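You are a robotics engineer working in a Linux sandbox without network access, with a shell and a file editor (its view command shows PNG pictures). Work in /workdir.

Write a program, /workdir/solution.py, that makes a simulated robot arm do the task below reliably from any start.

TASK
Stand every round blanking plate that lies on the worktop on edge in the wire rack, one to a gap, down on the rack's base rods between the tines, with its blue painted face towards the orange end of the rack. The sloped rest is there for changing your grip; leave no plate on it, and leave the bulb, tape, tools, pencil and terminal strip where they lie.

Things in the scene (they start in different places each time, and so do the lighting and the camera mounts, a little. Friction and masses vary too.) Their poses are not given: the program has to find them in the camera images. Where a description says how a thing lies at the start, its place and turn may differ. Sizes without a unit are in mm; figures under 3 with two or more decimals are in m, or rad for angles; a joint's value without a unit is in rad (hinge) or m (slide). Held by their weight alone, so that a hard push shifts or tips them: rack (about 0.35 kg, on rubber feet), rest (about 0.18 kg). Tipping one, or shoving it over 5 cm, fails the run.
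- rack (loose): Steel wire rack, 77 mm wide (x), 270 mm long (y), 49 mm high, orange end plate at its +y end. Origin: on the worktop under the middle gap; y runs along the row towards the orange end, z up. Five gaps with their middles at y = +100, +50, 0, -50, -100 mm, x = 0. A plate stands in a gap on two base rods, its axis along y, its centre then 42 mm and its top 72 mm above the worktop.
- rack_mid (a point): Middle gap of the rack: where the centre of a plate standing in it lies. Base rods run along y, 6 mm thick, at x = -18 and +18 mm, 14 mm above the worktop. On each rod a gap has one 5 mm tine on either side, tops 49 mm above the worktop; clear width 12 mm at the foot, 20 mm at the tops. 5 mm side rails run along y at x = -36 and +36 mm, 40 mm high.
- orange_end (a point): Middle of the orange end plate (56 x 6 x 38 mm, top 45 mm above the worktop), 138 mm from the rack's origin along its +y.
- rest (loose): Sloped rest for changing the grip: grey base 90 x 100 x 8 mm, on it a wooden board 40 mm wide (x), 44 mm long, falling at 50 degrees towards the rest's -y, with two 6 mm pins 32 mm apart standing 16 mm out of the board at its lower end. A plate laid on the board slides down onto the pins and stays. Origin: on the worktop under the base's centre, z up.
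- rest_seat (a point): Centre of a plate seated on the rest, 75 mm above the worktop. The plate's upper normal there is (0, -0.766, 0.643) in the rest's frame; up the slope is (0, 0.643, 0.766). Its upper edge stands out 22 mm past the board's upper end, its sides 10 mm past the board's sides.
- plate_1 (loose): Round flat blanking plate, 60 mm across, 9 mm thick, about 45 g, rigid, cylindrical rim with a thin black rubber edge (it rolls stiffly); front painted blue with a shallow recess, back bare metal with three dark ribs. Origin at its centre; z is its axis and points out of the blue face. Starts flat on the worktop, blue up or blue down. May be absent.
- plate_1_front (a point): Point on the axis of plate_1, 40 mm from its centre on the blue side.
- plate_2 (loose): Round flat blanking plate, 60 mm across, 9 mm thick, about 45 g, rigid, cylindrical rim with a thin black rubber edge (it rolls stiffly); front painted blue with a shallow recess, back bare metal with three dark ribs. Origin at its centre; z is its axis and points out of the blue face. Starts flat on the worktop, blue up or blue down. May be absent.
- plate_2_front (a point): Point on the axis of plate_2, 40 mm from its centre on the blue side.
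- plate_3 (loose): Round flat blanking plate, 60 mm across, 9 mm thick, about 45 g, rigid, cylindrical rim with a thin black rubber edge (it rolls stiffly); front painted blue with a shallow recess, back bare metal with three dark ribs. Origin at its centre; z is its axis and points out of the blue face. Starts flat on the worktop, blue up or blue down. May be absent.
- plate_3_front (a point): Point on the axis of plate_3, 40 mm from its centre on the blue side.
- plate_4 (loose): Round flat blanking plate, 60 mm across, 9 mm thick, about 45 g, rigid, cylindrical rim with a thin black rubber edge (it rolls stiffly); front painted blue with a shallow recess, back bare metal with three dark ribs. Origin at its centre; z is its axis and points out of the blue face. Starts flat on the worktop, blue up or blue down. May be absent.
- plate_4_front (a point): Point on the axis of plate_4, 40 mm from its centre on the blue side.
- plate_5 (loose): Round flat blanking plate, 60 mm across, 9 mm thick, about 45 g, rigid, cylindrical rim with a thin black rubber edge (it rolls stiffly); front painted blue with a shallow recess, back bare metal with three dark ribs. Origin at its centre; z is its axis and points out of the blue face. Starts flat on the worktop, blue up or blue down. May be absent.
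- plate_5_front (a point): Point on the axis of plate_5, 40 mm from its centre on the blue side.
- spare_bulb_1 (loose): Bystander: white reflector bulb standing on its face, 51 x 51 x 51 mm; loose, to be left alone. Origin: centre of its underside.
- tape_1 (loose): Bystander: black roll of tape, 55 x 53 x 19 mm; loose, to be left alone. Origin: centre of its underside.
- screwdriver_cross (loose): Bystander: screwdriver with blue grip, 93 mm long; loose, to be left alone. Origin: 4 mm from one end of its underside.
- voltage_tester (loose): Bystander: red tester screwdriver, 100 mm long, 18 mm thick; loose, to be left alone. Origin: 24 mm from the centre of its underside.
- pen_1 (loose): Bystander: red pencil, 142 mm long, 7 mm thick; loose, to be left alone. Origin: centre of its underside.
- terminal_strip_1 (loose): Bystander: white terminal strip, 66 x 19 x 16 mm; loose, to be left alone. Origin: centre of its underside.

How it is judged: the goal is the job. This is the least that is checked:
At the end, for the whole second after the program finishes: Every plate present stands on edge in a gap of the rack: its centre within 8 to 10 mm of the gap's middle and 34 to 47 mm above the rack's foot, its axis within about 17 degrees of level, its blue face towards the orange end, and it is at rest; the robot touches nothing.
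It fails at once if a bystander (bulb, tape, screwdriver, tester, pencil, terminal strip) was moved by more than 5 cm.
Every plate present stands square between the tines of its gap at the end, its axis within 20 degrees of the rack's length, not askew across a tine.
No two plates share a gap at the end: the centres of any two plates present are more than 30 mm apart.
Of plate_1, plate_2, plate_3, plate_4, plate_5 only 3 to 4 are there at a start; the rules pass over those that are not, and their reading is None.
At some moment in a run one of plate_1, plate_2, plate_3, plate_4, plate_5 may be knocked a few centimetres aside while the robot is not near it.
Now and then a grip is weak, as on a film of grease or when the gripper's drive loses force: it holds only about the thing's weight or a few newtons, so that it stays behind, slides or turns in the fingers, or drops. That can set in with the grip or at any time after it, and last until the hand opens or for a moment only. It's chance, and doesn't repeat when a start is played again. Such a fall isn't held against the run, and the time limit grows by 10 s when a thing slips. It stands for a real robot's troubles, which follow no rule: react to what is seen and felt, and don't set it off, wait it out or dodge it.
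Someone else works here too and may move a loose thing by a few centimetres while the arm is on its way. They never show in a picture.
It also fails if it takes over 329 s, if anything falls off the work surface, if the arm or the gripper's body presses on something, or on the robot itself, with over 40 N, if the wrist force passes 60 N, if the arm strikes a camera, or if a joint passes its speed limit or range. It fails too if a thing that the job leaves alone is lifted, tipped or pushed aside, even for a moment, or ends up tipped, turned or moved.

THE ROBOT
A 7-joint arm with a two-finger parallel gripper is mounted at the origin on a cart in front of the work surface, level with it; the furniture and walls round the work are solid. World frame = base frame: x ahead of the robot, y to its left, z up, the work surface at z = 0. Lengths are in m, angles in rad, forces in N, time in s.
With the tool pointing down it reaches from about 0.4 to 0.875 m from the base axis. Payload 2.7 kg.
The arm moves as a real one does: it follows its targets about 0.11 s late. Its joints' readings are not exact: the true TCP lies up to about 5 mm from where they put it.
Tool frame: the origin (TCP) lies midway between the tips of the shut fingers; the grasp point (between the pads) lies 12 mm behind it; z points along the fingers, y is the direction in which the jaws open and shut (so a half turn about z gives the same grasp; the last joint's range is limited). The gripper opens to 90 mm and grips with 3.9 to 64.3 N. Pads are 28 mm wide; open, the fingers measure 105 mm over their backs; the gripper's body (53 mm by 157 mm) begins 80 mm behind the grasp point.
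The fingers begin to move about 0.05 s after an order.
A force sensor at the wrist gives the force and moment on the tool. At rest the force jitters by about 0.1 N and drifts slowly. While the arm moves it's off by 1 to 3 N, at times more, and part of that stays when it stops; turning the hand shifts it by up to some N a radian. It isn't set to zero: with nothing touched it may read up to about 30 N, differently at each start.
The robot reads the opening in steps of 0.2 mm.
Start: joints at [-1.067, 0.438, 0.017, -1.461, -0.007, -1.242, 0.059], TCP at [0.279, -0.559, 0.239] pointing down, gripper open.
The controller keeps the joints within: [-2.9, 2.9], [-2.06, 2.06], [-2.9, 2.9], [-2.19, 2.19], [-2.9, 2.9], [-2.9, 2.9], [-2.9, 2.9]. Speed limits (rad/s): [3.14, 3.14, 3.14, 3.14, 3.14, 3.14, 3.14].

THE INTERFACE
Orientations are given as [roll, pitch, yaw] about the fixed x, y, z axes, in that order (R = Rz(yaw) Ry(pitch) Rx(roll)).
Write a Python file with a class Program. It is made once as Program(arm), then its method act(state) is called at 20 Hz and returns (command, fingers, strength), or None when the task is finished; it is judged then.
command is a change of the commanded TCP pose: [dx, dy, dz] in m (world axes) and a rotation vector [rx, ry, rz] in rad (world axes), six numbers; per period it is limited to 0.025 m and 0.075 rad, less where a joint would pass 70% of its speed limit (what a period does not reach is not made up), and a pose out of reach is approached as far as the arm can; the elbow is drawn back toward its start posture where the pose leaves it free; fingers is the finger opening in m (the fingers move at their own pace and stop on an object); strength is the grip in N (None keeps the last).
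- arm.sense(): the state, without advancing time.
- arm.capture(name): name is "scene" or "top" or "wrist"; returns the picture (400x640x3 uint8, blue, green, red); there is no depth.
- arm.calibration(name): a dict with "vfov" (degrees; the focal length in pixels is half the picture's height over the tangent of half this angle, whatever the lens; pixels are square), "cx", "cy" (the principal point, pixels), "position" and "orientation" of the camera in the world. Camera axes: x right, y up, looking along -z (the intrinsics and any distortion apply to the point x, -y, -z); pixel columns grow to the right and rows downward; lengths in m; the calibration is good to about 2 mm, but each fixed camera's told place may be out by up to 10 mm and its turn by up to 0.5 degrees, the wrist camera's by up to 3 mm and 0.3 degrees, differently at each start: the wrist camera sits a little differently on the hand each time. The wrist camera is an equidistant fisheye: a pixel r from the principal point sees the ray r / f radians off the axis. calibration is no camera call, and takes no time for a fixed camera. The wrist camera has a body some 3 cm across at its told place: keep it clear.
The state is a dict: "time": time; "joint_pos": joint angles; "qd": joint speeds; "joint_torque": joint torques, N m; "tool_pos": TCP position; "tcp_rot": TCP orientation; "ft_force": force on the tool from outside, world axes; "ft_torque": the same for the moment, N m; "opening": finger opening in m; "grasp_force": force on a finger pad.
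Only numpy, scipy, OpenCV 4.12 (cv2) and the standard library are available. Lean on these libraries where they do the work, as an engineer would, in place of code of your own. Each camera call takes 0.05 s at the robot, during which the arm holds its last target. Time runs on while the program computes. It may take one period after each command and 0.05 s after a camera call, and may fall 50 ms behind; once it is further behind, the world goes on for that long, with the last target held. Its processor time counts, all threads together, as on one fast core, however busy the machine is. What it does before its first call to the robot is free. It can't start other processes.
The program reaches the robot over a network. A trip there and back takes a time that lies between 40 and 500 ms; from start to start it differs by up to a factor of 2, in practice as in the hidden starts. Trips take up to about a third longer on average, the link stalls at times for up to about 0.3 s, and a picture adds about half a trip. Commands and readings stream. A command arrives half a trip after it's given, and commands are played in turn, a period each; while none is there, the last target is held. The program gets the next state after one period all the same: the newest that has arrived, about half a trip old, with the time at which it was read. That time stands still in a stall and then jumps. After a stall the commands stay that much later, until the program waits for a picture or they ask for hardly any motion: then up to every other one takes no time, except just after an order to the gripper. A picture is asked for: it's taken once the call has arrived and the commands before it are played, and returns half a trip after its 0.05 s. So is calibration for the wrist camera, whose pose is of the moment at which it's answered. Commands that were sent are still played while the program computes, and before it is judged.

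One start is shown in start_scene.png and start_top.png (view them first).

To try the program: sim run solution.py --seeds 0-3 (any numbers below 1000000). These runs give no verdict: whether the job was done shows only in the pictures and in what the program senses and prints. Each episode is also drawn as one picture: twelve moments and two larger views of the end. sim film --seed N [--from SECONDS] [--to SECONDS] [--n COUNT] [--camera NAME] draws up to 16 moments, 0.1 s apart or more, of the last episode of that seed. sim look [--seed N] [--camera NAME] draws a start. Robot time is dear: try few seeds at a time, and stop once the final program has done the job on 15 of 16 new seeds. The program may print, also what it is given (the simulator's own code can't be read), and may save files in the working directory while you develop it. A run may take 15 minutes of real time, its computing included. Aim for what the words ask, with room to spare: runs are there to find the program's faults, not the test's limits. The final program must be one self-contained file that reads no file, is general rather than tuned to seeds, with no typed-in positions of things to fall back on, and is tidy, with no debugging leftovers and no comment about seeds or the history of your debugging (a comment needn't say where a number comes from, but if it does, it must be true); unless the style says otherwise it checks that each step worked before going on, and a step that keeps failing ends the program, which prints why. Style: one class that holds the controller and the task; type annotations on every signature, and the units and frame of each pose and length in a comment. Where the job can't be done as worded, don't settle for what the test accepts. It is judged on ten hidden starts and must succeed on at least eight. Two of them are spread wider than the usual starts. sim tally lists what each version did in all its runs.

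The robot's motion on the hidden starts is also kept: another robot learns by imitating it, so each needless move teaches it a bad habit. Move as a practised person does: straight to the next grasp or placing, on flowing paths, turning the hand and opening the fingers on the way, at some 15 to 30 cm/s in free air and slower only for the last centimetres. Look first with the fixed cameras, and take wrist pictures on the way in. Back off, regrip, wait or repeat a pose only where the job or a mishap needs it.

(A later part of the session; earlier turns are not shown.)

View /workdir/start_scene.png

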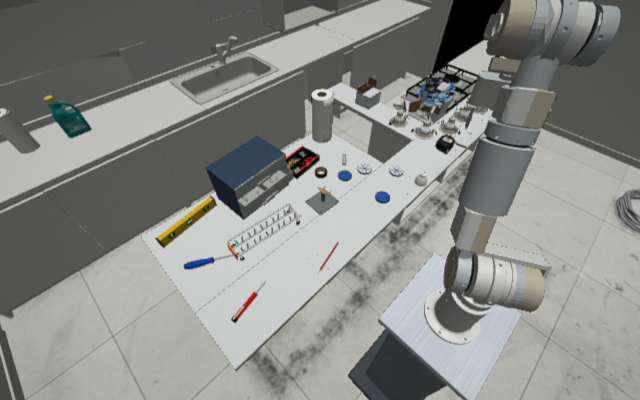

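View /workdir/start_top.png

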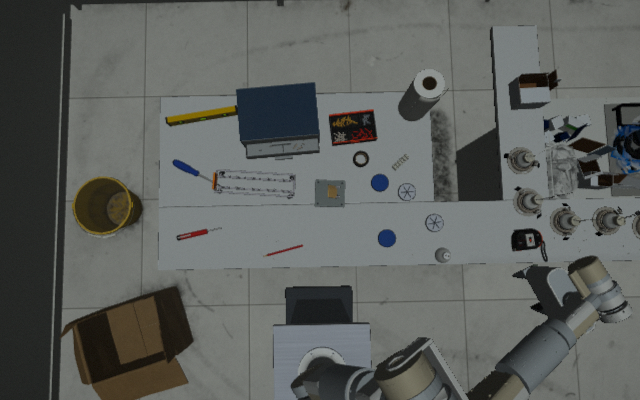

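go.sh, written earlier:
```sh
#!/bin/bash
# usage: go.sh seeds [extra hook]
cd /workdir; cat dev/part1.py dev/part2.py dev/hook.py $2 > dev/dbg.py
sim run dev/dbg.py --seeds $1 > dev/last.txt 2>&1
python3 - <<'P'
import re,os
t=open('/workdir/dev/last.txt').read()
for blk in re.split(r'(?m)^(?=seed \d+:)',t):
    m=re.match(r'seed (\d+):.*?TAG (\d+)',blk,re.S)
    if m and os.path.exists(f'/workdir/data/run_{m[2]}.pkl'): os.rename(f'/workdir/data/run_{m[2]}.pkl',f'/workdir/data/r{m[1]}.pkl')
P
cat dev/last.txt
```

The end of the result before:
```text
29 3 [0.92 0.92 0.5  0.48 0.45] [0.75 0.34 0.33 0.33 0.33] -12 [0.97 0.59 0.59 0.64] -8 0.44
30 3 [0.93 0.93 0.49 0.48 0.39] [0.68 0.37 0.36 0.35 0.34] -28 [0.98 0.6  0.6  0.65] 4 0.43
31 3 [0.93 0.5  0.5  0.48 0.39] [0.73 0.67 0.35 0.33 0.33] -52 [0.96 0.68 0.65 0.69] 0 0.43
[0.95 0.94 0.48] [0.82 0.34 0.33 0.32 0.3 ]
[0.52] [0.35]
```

```bash
cd /workdir && sim run solution.py --seeds 100-103
```

```text
seed 100: ran (103.41 s, 3.79 s of it while the program computed)
  peaks (forces smoothed over 0.04 s; joint_speed as a share of its limit): {'wrist_N': 22.17, 'joint_speed': 0.58}; upsets: ['plate_5 knocked at 8.7 s']
  printed:
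    48.3 s: a plate is not where it should be.
    62.1 s: a plate is not where it should be.
    67.7 s: a plate is not where it should be.
    73.3 s: a plate is not where it should be.
    79.0 s: a plate is not where it should be.
    84.7 s: a plate is not where it should be.
    90.4 s: a plate is not where it should be.
    96.3 s: a plate is not where it should be.
    102.0 s: a plate is not where it should be.
    Stopped at 102.0 s: plates keep being dropped or missed.
seed 101: ran (77.19 s, 0.82 s of it while the program computed)
  peaks (forces smoothed over 0.04 s; joint_speed as a share of its limit): {'wrist_N': 6.55, 'joint_speed': 0.58}; upsets: ['plate_1 knocked at 34.0 s']
  printed:
    46.5 s: a plate is not where it should be.
    4 plates stand in the rack.
seed 102: ran (72.62 s, 0.55 s of it while the program computed)
  peaks (forces smoothed over 0.04 s; joint_speed as a share of its limit): {'wrist_N': 17.77, 'joint_speed': 0.53}; upsets: ['plate_1 was moved 26 mm at 2.3 s', 'plate_4 knocked at 16.9 s']
  printed:
    36.5 s: a plate is not where it should be.
    4 plates stand in the rack.
seed 103: ran (55.34 s, 0.4 s of it while the program computed)
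  peaks (forces smoothed over 0.04 s; joint_speed as a share of its limit): {'wrist_N': 6.19, 'joint_speed': 0.47}; upsets: ['plate_1 was moved 18 mm at 2.1 s', 'plate_2 knocked at 25.0 s']
  printed:
    3 plates stand in the rack.
seed 100 drawn, picture: /workdir/pics/film_57_100.png
seed 101 drawn, picture: /workdir/pics/film_57_101.png
seed 102 drawn, picture: /workdir/pics/film_57_102.png
seed 103 drawn, picture: /workdir/pics/film_57_103.png
4 run
```

View /workdir/pics/film_57_100.png

```bash
cd /workdir && sim film --seed 100 --from 36 --to 66 --n 16 --camera wrist; sim film --seed 101 --from 42 --to 50 --n 16 --camera wrist; sim film --seed 102 --from 32 --to 40 --n 16 --camera wrist
```

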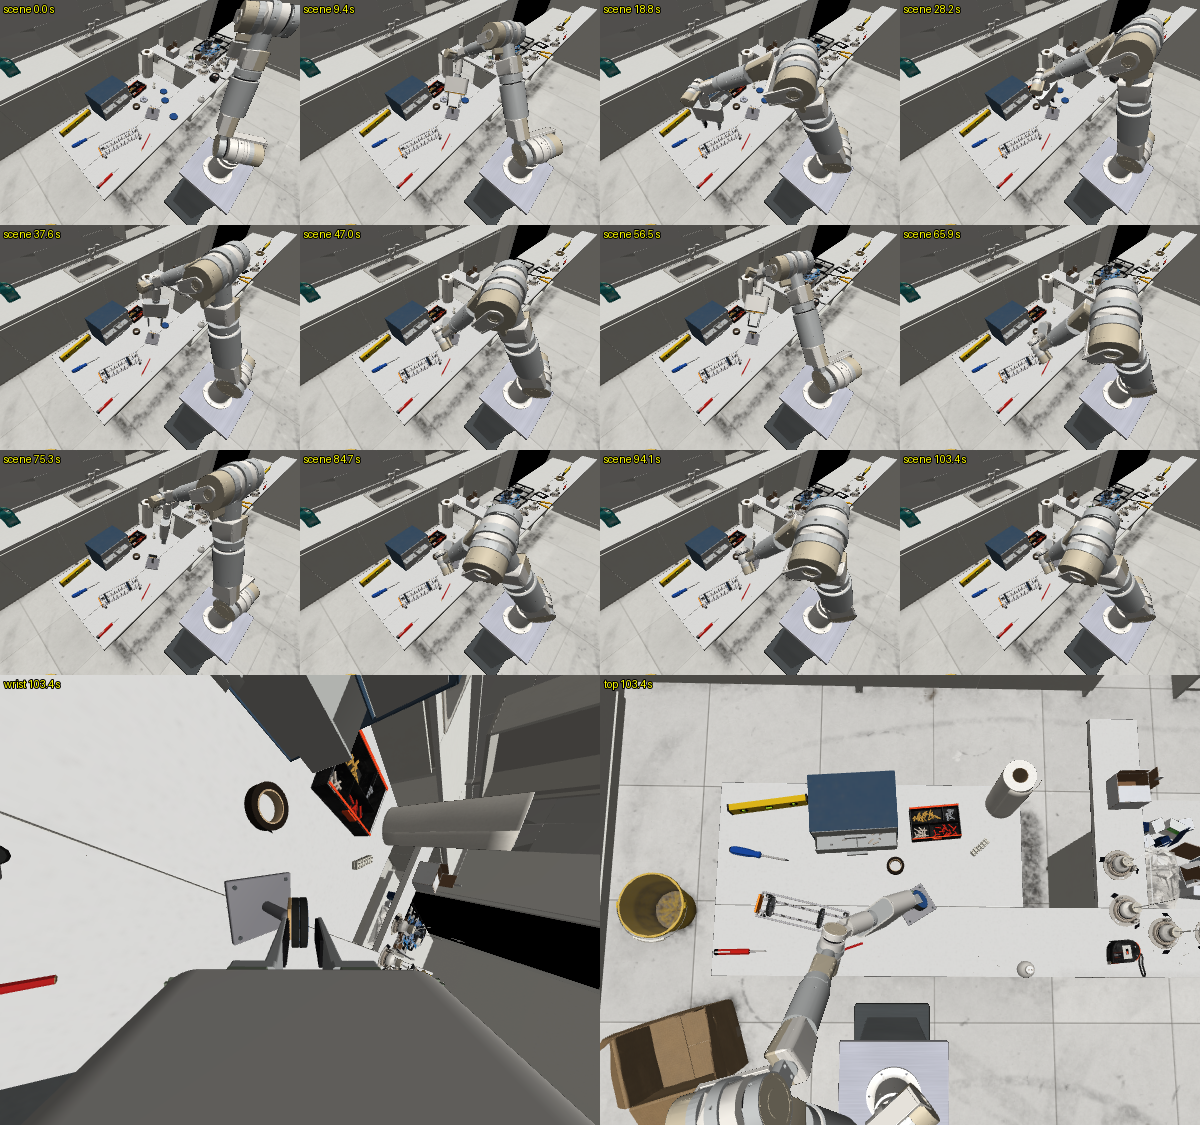

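```text
picture: /workdir/pics/part_2_100.png
picture: /workdir/pics/part_3_101.png
picture: /workdir/pics/part_4_102.png
```

View /workdir/pics/part_2_100.png

```bash
cd /workdir && cat > dev/stop.py <<'E'
_B5=Program
class Program(_B5):
    def tamper(s,r): return r
    def next_plate(s):
        return super().next_plate()
    def lay_on_rest(s):
        if s.state['time']>52: raise RuntimeError('dev stop')
        return (yield from super().lay_on_rest())
E
dev/go.sh 100-102 dev/verb.py dev/stop.py
```

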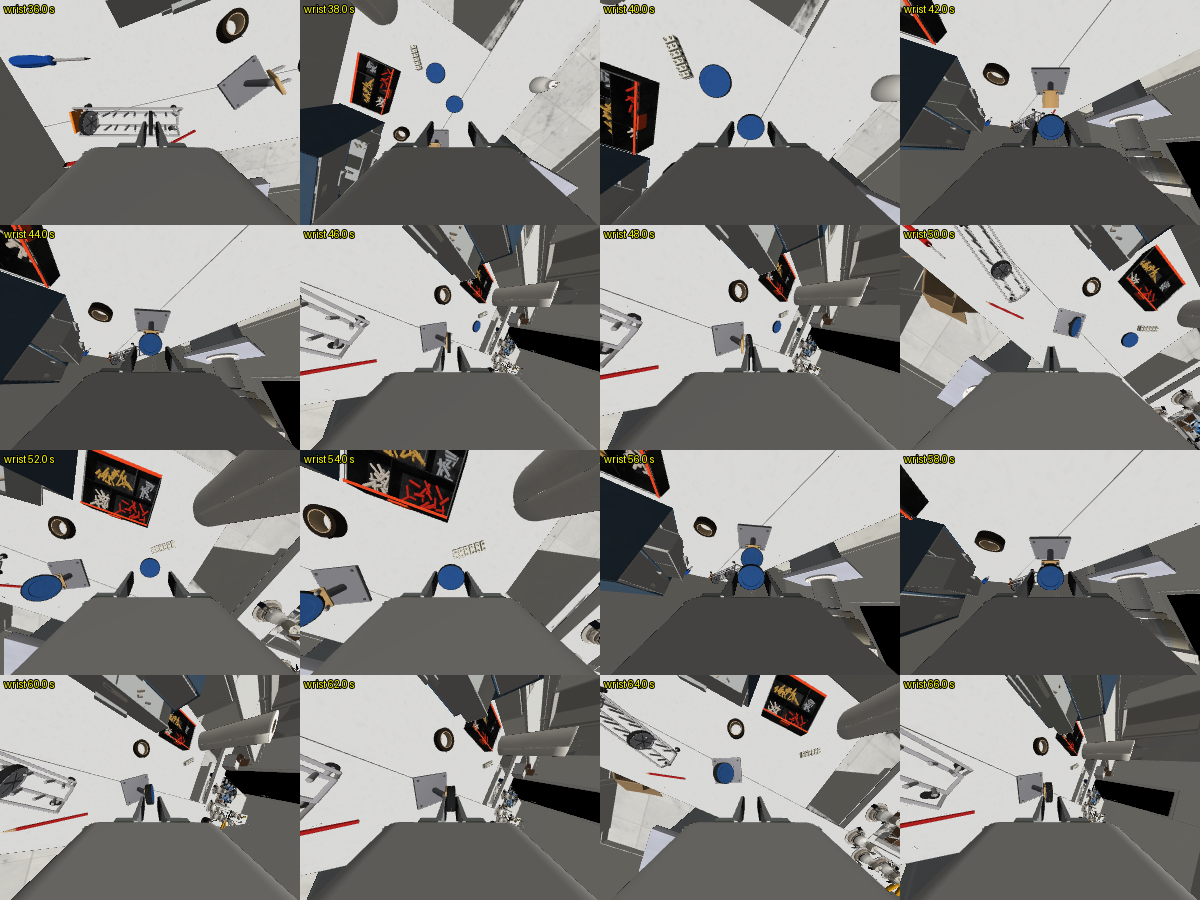

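```text
seed 100: ran (60.21 s, 0.78 s of it while the program computed)
  peaks (forces smoothed over 0.04 s; joint_speed as a share of its limit): {'wrist_N': 12.25, 'joint_speed': 0.56}; upsets: ['plate_5 knocked at 8.7 s']
  printed:
    TAG 3768
    3.52 take_by_rim look#0 q=[ -12   34  -15 -210    7  -70  271] 
          closed t=5.21 w=58.9 err [-0.3  1.1  0.6] dF [-0.3 -0.4  0.7] held [ 0.  0. -1.]
    7.86 lay_on_rest look#1 q=[ -57   67   40 -151   27 -146   79] 
          rest [541.3 -41.7   0.9] yaw 30.3 moved 10.4
          opened t=9.26 w=74.3 err [-1.5  0.9  0.1] dF [-0.1  0.5  0.8] held [-0.1  0.  -1. ]
    11.66 take_by_faces look#2 q=[  39   41    5 -211  -97  -93   67] 
          rest [539.1 -40.9   2.4] yaw 29.9 moved 2.8
          closed t=13.16 w=9.0 err [0.6 0.2 0.1] dF [-0.3 -0.4  0.8] held [-0.7  0.  14.6]
          WEAK gf 5.9 w 9.0 t 13.30 stand_in_rack
    16.11 stand_in_rack look#3 q=[  32   53   43 -162  -25 -104 -210] 
          rack [518.7 263.6   0.6] yaw -13.2 moved 9.6
          opened t=17.56 w=19.1 err [-3.  -1.5 -1.4] dF [0.1 0.3 0.1] held [-0.7  0.  14.6]
    21.41 take_by_rim look#4 q=[   8   79  -31 -138   26 -102   29] 
          closed t=22.96 w=59.1 err [-1.5  0.2 -1.8] dF [ 0.1 -0.5  0.5] held [ 1.3  0.  -3.3]
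    24.96 lay_on_rest look#5 q=[ -40   81   11 -134   48 -168   63] 
          rest [539.7 -39.9  -0.2] yaw 30.3 moved 2.6
          opened t=26.32 w=71.2 err [ 0.1 -0.1 -0.1] dF [-0.3  0.3  0.4] held [ 1.3  0.  -3.3]
    29.00 take_by_faces look#6 q=[  49   43   -6 -210  -93  -90   65] 
          rest [539.6 -39.8   2.6] yaw 30.3 moved 2.8
          closed t=30.50 w=9.0 err [-1.5 -1.4 -0.2] dF [-0.6  0.  -1.3] held [ 2.  0. 14.]
          WEAK gf 10.4 w 9.0 t 30.64 stand_in_rack
    32.25 stand_in_rack look#7 q=[  40   36   -1 -187    0  -90   61] 
          rack [518.5 264.5  -0.1] yaw -13.2 moved 1.1
          opened t=33.74 w=18.7 err [-0.4 -0.6  0.4] dF [0.3 0.5 0.9] held [ 2.  0. 14.]
    36.29 take_by_rim look#8 q=[ -16   59  -19 -169   14  -87   70] 
          closed t=37.84 w=59.1 err [-0.2  0.  -0.6] dF [-1.   1.3  6.9] held [ 0.1  0.  -2.1]
          WEAK gf 7.8 w 59.5 t 37.99 lay_on_rest
    38.5 s: a plate is not where it should be.
    38.88 search look#9 q=[ -23   55   -9 -170    7  -90   76] 
          stray [ 556.1 -201.9    5.5] [  0.   0. 100.] True
          stray [ 660.5 -255.2    5.1] [  0.   0. 100.] True
    40.41 take_by_rim look#10 q=[ -24   56   -7 -172    5  -86   77] 
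          closed t=41.96 w=58.9 err [ 0.1 -0.1  0.3] dF [-0.6  0.1  1.8] held [-0.2  0.  -1.2]
    43.75 lay_on_rest look#11 q=[ -48   79   25 -138   40 -164   69] 
          rest [540.9 -40.    0.2] yaw 30.2 moved 1.3
          opened t=45.14 w=73.9 err [-0.7  0.1  0.9] dF [0.2 0.2 0.7] held [-0.2  0.  -1.2]
    47.74 take_by_faces look#12 q=[  45   43   -1 -210  -95  -92   66] 
          rest [539.7 -40.1   2.9] yaw 30.1 moved 3.0
          closed t=49.24 w=9.0 err [0.1 0.3 0. ] dF [ 0.2  0.3 -0.5] held [-0.2  0.  14.7]
    52.09 stand_in_rack look#13 q=[  29   48   41 -170  -22 -101 -214] 
          rack [518.9 263.4  -0.3] yaw -13.3 moved 1.2
          opened t=53.64 w=18.1 err [-2.9 -1.8 -1.3] dF [-0.1  0.  -0.1] held [-0.2  0.  14.7]
    57.20 take_by_rim look#14 q=[ -19   76  -27 -141   22 -101  -63] 
          closed t=58.84 w=59.1 err [-1.8  0.6 -1.2] dF [0.1 0.1 0.8] held [ 1.7  0.  -2.7]
    Stopped at 58.8 s: dev stop.
seed 101: ran (56.68 s, 0.47 s of it while the program computed)
  peaks (forces smoothed over 0.04 s; joint_speed as a share of its limit): {'wrist_N': 7.2, 'joint_speed': 0.58}; upsets: ['plate_1 knocked at 34.0 s']
  printed:
    TAG 72820
    2.58 take_by_rim look#0 q=[ -71   53    3 -177   -2  -84   44] 
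          closed t=4.18 w=58.9 err [0.1 0.  0.6] dF [-0.3  0.3 -0.8] held [-0.   0.  -0.9]
    6.72 lay_on_rest look#1 q=[ -72   60   20 -174   58 -140   69] 
          rest [468.5 -83.9  -0.7] yaw 0.1 moved 6.1
          opened t=8.18 w=74.3 err [1.1 1.  0.9] dF [ 0.2 -0.3  0.6] held [-0.   0.  -0.9]
    10.71 take_by_faces look#2 q=[  30   43   10 -208  -78 -110   93] 
          rest [469.  -83.7   3. ] yaw 0.2 moved 3.7
          closed t=12.21 w=9.0 err [-2.3 -0.5 -0.2] dF [-0.6  0.3  0.1] held [ 2.3  0.  13. ]
    13.85 stand_in_rack look#3 q=[  20   31    8 -195   -3  -88   22] 
          rack [485.7 199.3   1. ] yaw 2.9 moved 4.1
          opened t=15.30 w=19.1 err [-1.6 -0.5  0.4] dF [0.2 0.1 1. ] held [ 2.3  0.  13. ]
    18.33 take_by_rim look#4 q=[  39   70  -32 -153   25  -95  256] 
          closed t=19.88 w=59.1 err [-1.1 -0.4 -1.3] dF [-0.6 -0.2  2.7] held [-1.1  0.  -2.8]
    22.12 lay_on_rest look#5 q=[ -75   58   22 -177   61 -135   73] 
          rest [468.2 -83.3  -1.1] yaw 0.2 moved 0.8
          opened t=23.52 w=71.2 err [-0.8  0.5  0.9] dF [-0.4 -0.6 -0.2] held [-1.2  0.  -2.8]
    26.06 take_by_faces look#6 q=[  30   43   11 -208  -79 -111   93] 
          rest [468.3 -85.    1.6] yaw -0.1 moved 3.1
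          closed t=27.56 w=9.0 err [-2.2 -0.6 -0.3] dF [-0.4  0.1 -0.5] held [ 2.2  0.  12.9]
    31.20 stand_in_rack look#7 q=[  31   40   39 -182  -18  -95 -241] 
          rack [486.2 198.6  -0.6] yaw 2.9 moved 1.8
          opened t=32.65 w=19.1 err [-3.  -1.6 -0.9] dF [-0.1 -0.4  0.1] held [ 2.2  0.  12.9]
    35.63 take_by_rim look#8 q=[  -8   59  -32 -172   24  -86 -125] 
          closed t=37.18 w=59.3 err [-0.9  0.1 -1.6] dF [-0.5  0.4  4.5] held [ 0.6  0.  -3.1]
    40.27 lay_on_rest look#9 q=[ -51   64  -10 -172   74 -145   60] 
          rest [467.5 -85.1  -1.7] yaw 0.0 moved 2.0
          opened t=41.67 w=71.2 err [-0.3  0.1 -1.1] dF [ 0.2 -0.3  0.7] held [ 0.7  0.  -3.1]
    44.20 take_by_faces look#10 q=[  38   44    0 -207  -75 -107   90] 
          rest [467.6 -84.4   2.3] yaw 0.1 moved 4.1
          closed t=45.70 w=9.0 err [-1.9 -0.2 -0.2] dF [0.5 0.8 0.3] held [ 1.9  0.  13.2]
    49.03 stand_in_rack look#11 q=[  24   36   38 -188  -16  -93 -250] 
          rack [485.8 198.2  -1.4] yaw 2.9 moved 1.0
          opened t=50.48 w=19.1 err [-3.3 -1.6 -1. ] dF [-0.2  0.3  0.3] held [ 1.9  0.  13.2]
    53.77 take_by_rim look#12 q=[ -33   79  -20 -133   17 -104 -165] 
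          closed t=55.33 w=59.3 err [-0.6  0.2 -1.8] dF [-0.9  1.7  9.5] held [ 0.1  0.  -3.4]
    Stopped at 55.3 s: dev stop.
seed 102: ran (54.2 s, 0.43 s of it while the program computed)
  peaks (forces smoothed over 0.04 s; joint_speed as a share of its limit): {'wrist_N': 17.77, 'joint_speed': 0.47}; upsets: ['plate_1 was moved 26 mm at 2.3 s', 'plate_4 knocked at 16.9 s']
  printed:
    TAG 80581
    2.76 take_by_rim look#0 q=[ -61   47    3 -187   -2  -80   54] 
          closed t=4.31 w=58.9 err [0.  0.3 0.3] dF [-0.2  0.3  1.4] held [ 0.2  0.  -1.2]
    7.12 lay_on_rest look#1 q=[ -38   74   32 -148   48 -149   82] 
          rest [554.6  76.3  -0.2] yaw 24.3 moved 4.3
          opened t=8.47 w=72.5 err [-0.  -1.3  0.9] dF [ 0.1 -0.2  0.1] held [ 0.2  0.  -1.2]
    11.04 take_by_faces look#2 q=[  61   51    3 -195  -84 -105   78] 
          rest [553.1  75.7   1.9] yaw 24.4 moved 2.6
          closed t=12.49 w=9.0 err [-1.4 -0.5 -0.5] dF [-0.1 -0.2 -0.7] held [ 1.5  0.  13.2]
    14.21 stand_in_rack look#3 q=[  60   28   -2 -199    0  -86   65] 
          rack [413.3 229.4   0. ] yaw -5.6 moved 4.5
          opened t=15.61 w=17.0 err [-0.8  0.3  0.5] dF [-0.1 -0.1  0.8] held [ 1.5  0.  13.2]
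    17.92 take_by_rim look#4 q=[  16   56  -28 -176   20  -84  128] 
          closed t=19.47 w=59.1 err [-0.6 -0.1 -1.3] dF [-1.9  1.7 12.9] held [-0.1  0.  -2.8]
    21.23 lay_on_rest look#5 q=[ -36   73   25 -149   54 -147   81] 
          rest [554.9  76.8  -0.4] yaw 24.4 moved 0.6
          opened t=22.58 w=72.5 err [-0.4 -0.3  0.7] dF [ 0.5  0.4 -0.1] held [-0.1  0.  -2.8]
    25.15 take_by_faces look#6 q=[  62   51    1 -195  -83 -104   77] 
          rest [553.4  75.8   2.2] yaw 24.4 moved 3.2
          closed t=26.60 w=9.0 err [-1.5 -0.6 -0.6] dF [-0.  -1.1  0.6] held [ 1.6  0.  13.1]
    29.52 stand_in_rack look#7 q=[  43   35   36 -190  -15  -92 -218] 
          rack [414.7 229.9   0.8] yaw -5.7 moved 1.7
          opened t=30.92 w=17.0 err [-2.6 -1.9 -0.2] dF [-0.2 -0.1  0.9] held [ 1.6  0.  13.1]
    34.23 take_by_rim look#8 q=[  11   54  -41 -184   29  -81  -52] 
          closed t=35.83 w=59.1 err [-0.7  0.3 -0.2] dF [-1.8  2.5 15.1] held [ 0.7  0.  -1.7]
    38.20 lay_on_rest look#9 q=[ -20   76    0 -144   67 -155   71] 
          rest [555.6  75.4  -1.4] yaw 24.3 moved 1.8
          opened t=39.55 w=72.5 err [-0.2 -0.2 -0.9] dF [-0.3  0.4  0.5] held [ 1.   0.  -1.7]
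    42.35 take_by_faces look#10 q=[  69   53   -8 -193  -79 -101   74] 
          rest [553.5  76.5   1.6] yaw 24.3 moved 3.8
          closed t=43.80 w=9.0 err [-1.1 -1.9  0. ] dF [ 0.3  1.4 -0.3] held [ 1.8  0.  12.7]
    46.72 stand_in_rack look#11 q=[  40   30   31 -196  -12  -89 -228] 
          rack [413.4 229.    0.3] yaw -5.7 moved 1.7
          opened t=48.17 w=18.7 err [-2.4 -1.7 -0.9] dF [0.6 0.2 0.6] held [ 1.8  0.  12.7]
    51.26 take_by_rim look#12 q=[ -18   63  -22 -162   17  -90 -193] 
          closed t=52.86 w=59.1 err [-0.4  0.  -0.7] dF [-1.5  1.7 10.2] held [ 0.   0.  -2.2]
    Stopped at 52.9 s: dev stop.
seed 100 drawn, picture: /workdir/pics/film_60_100.png
seed 101 drawn, picture: /workdir/pics/film_60_101.png
seed 102 drawn, picture: /workdir/pics/film_60_102.png
3 run
```

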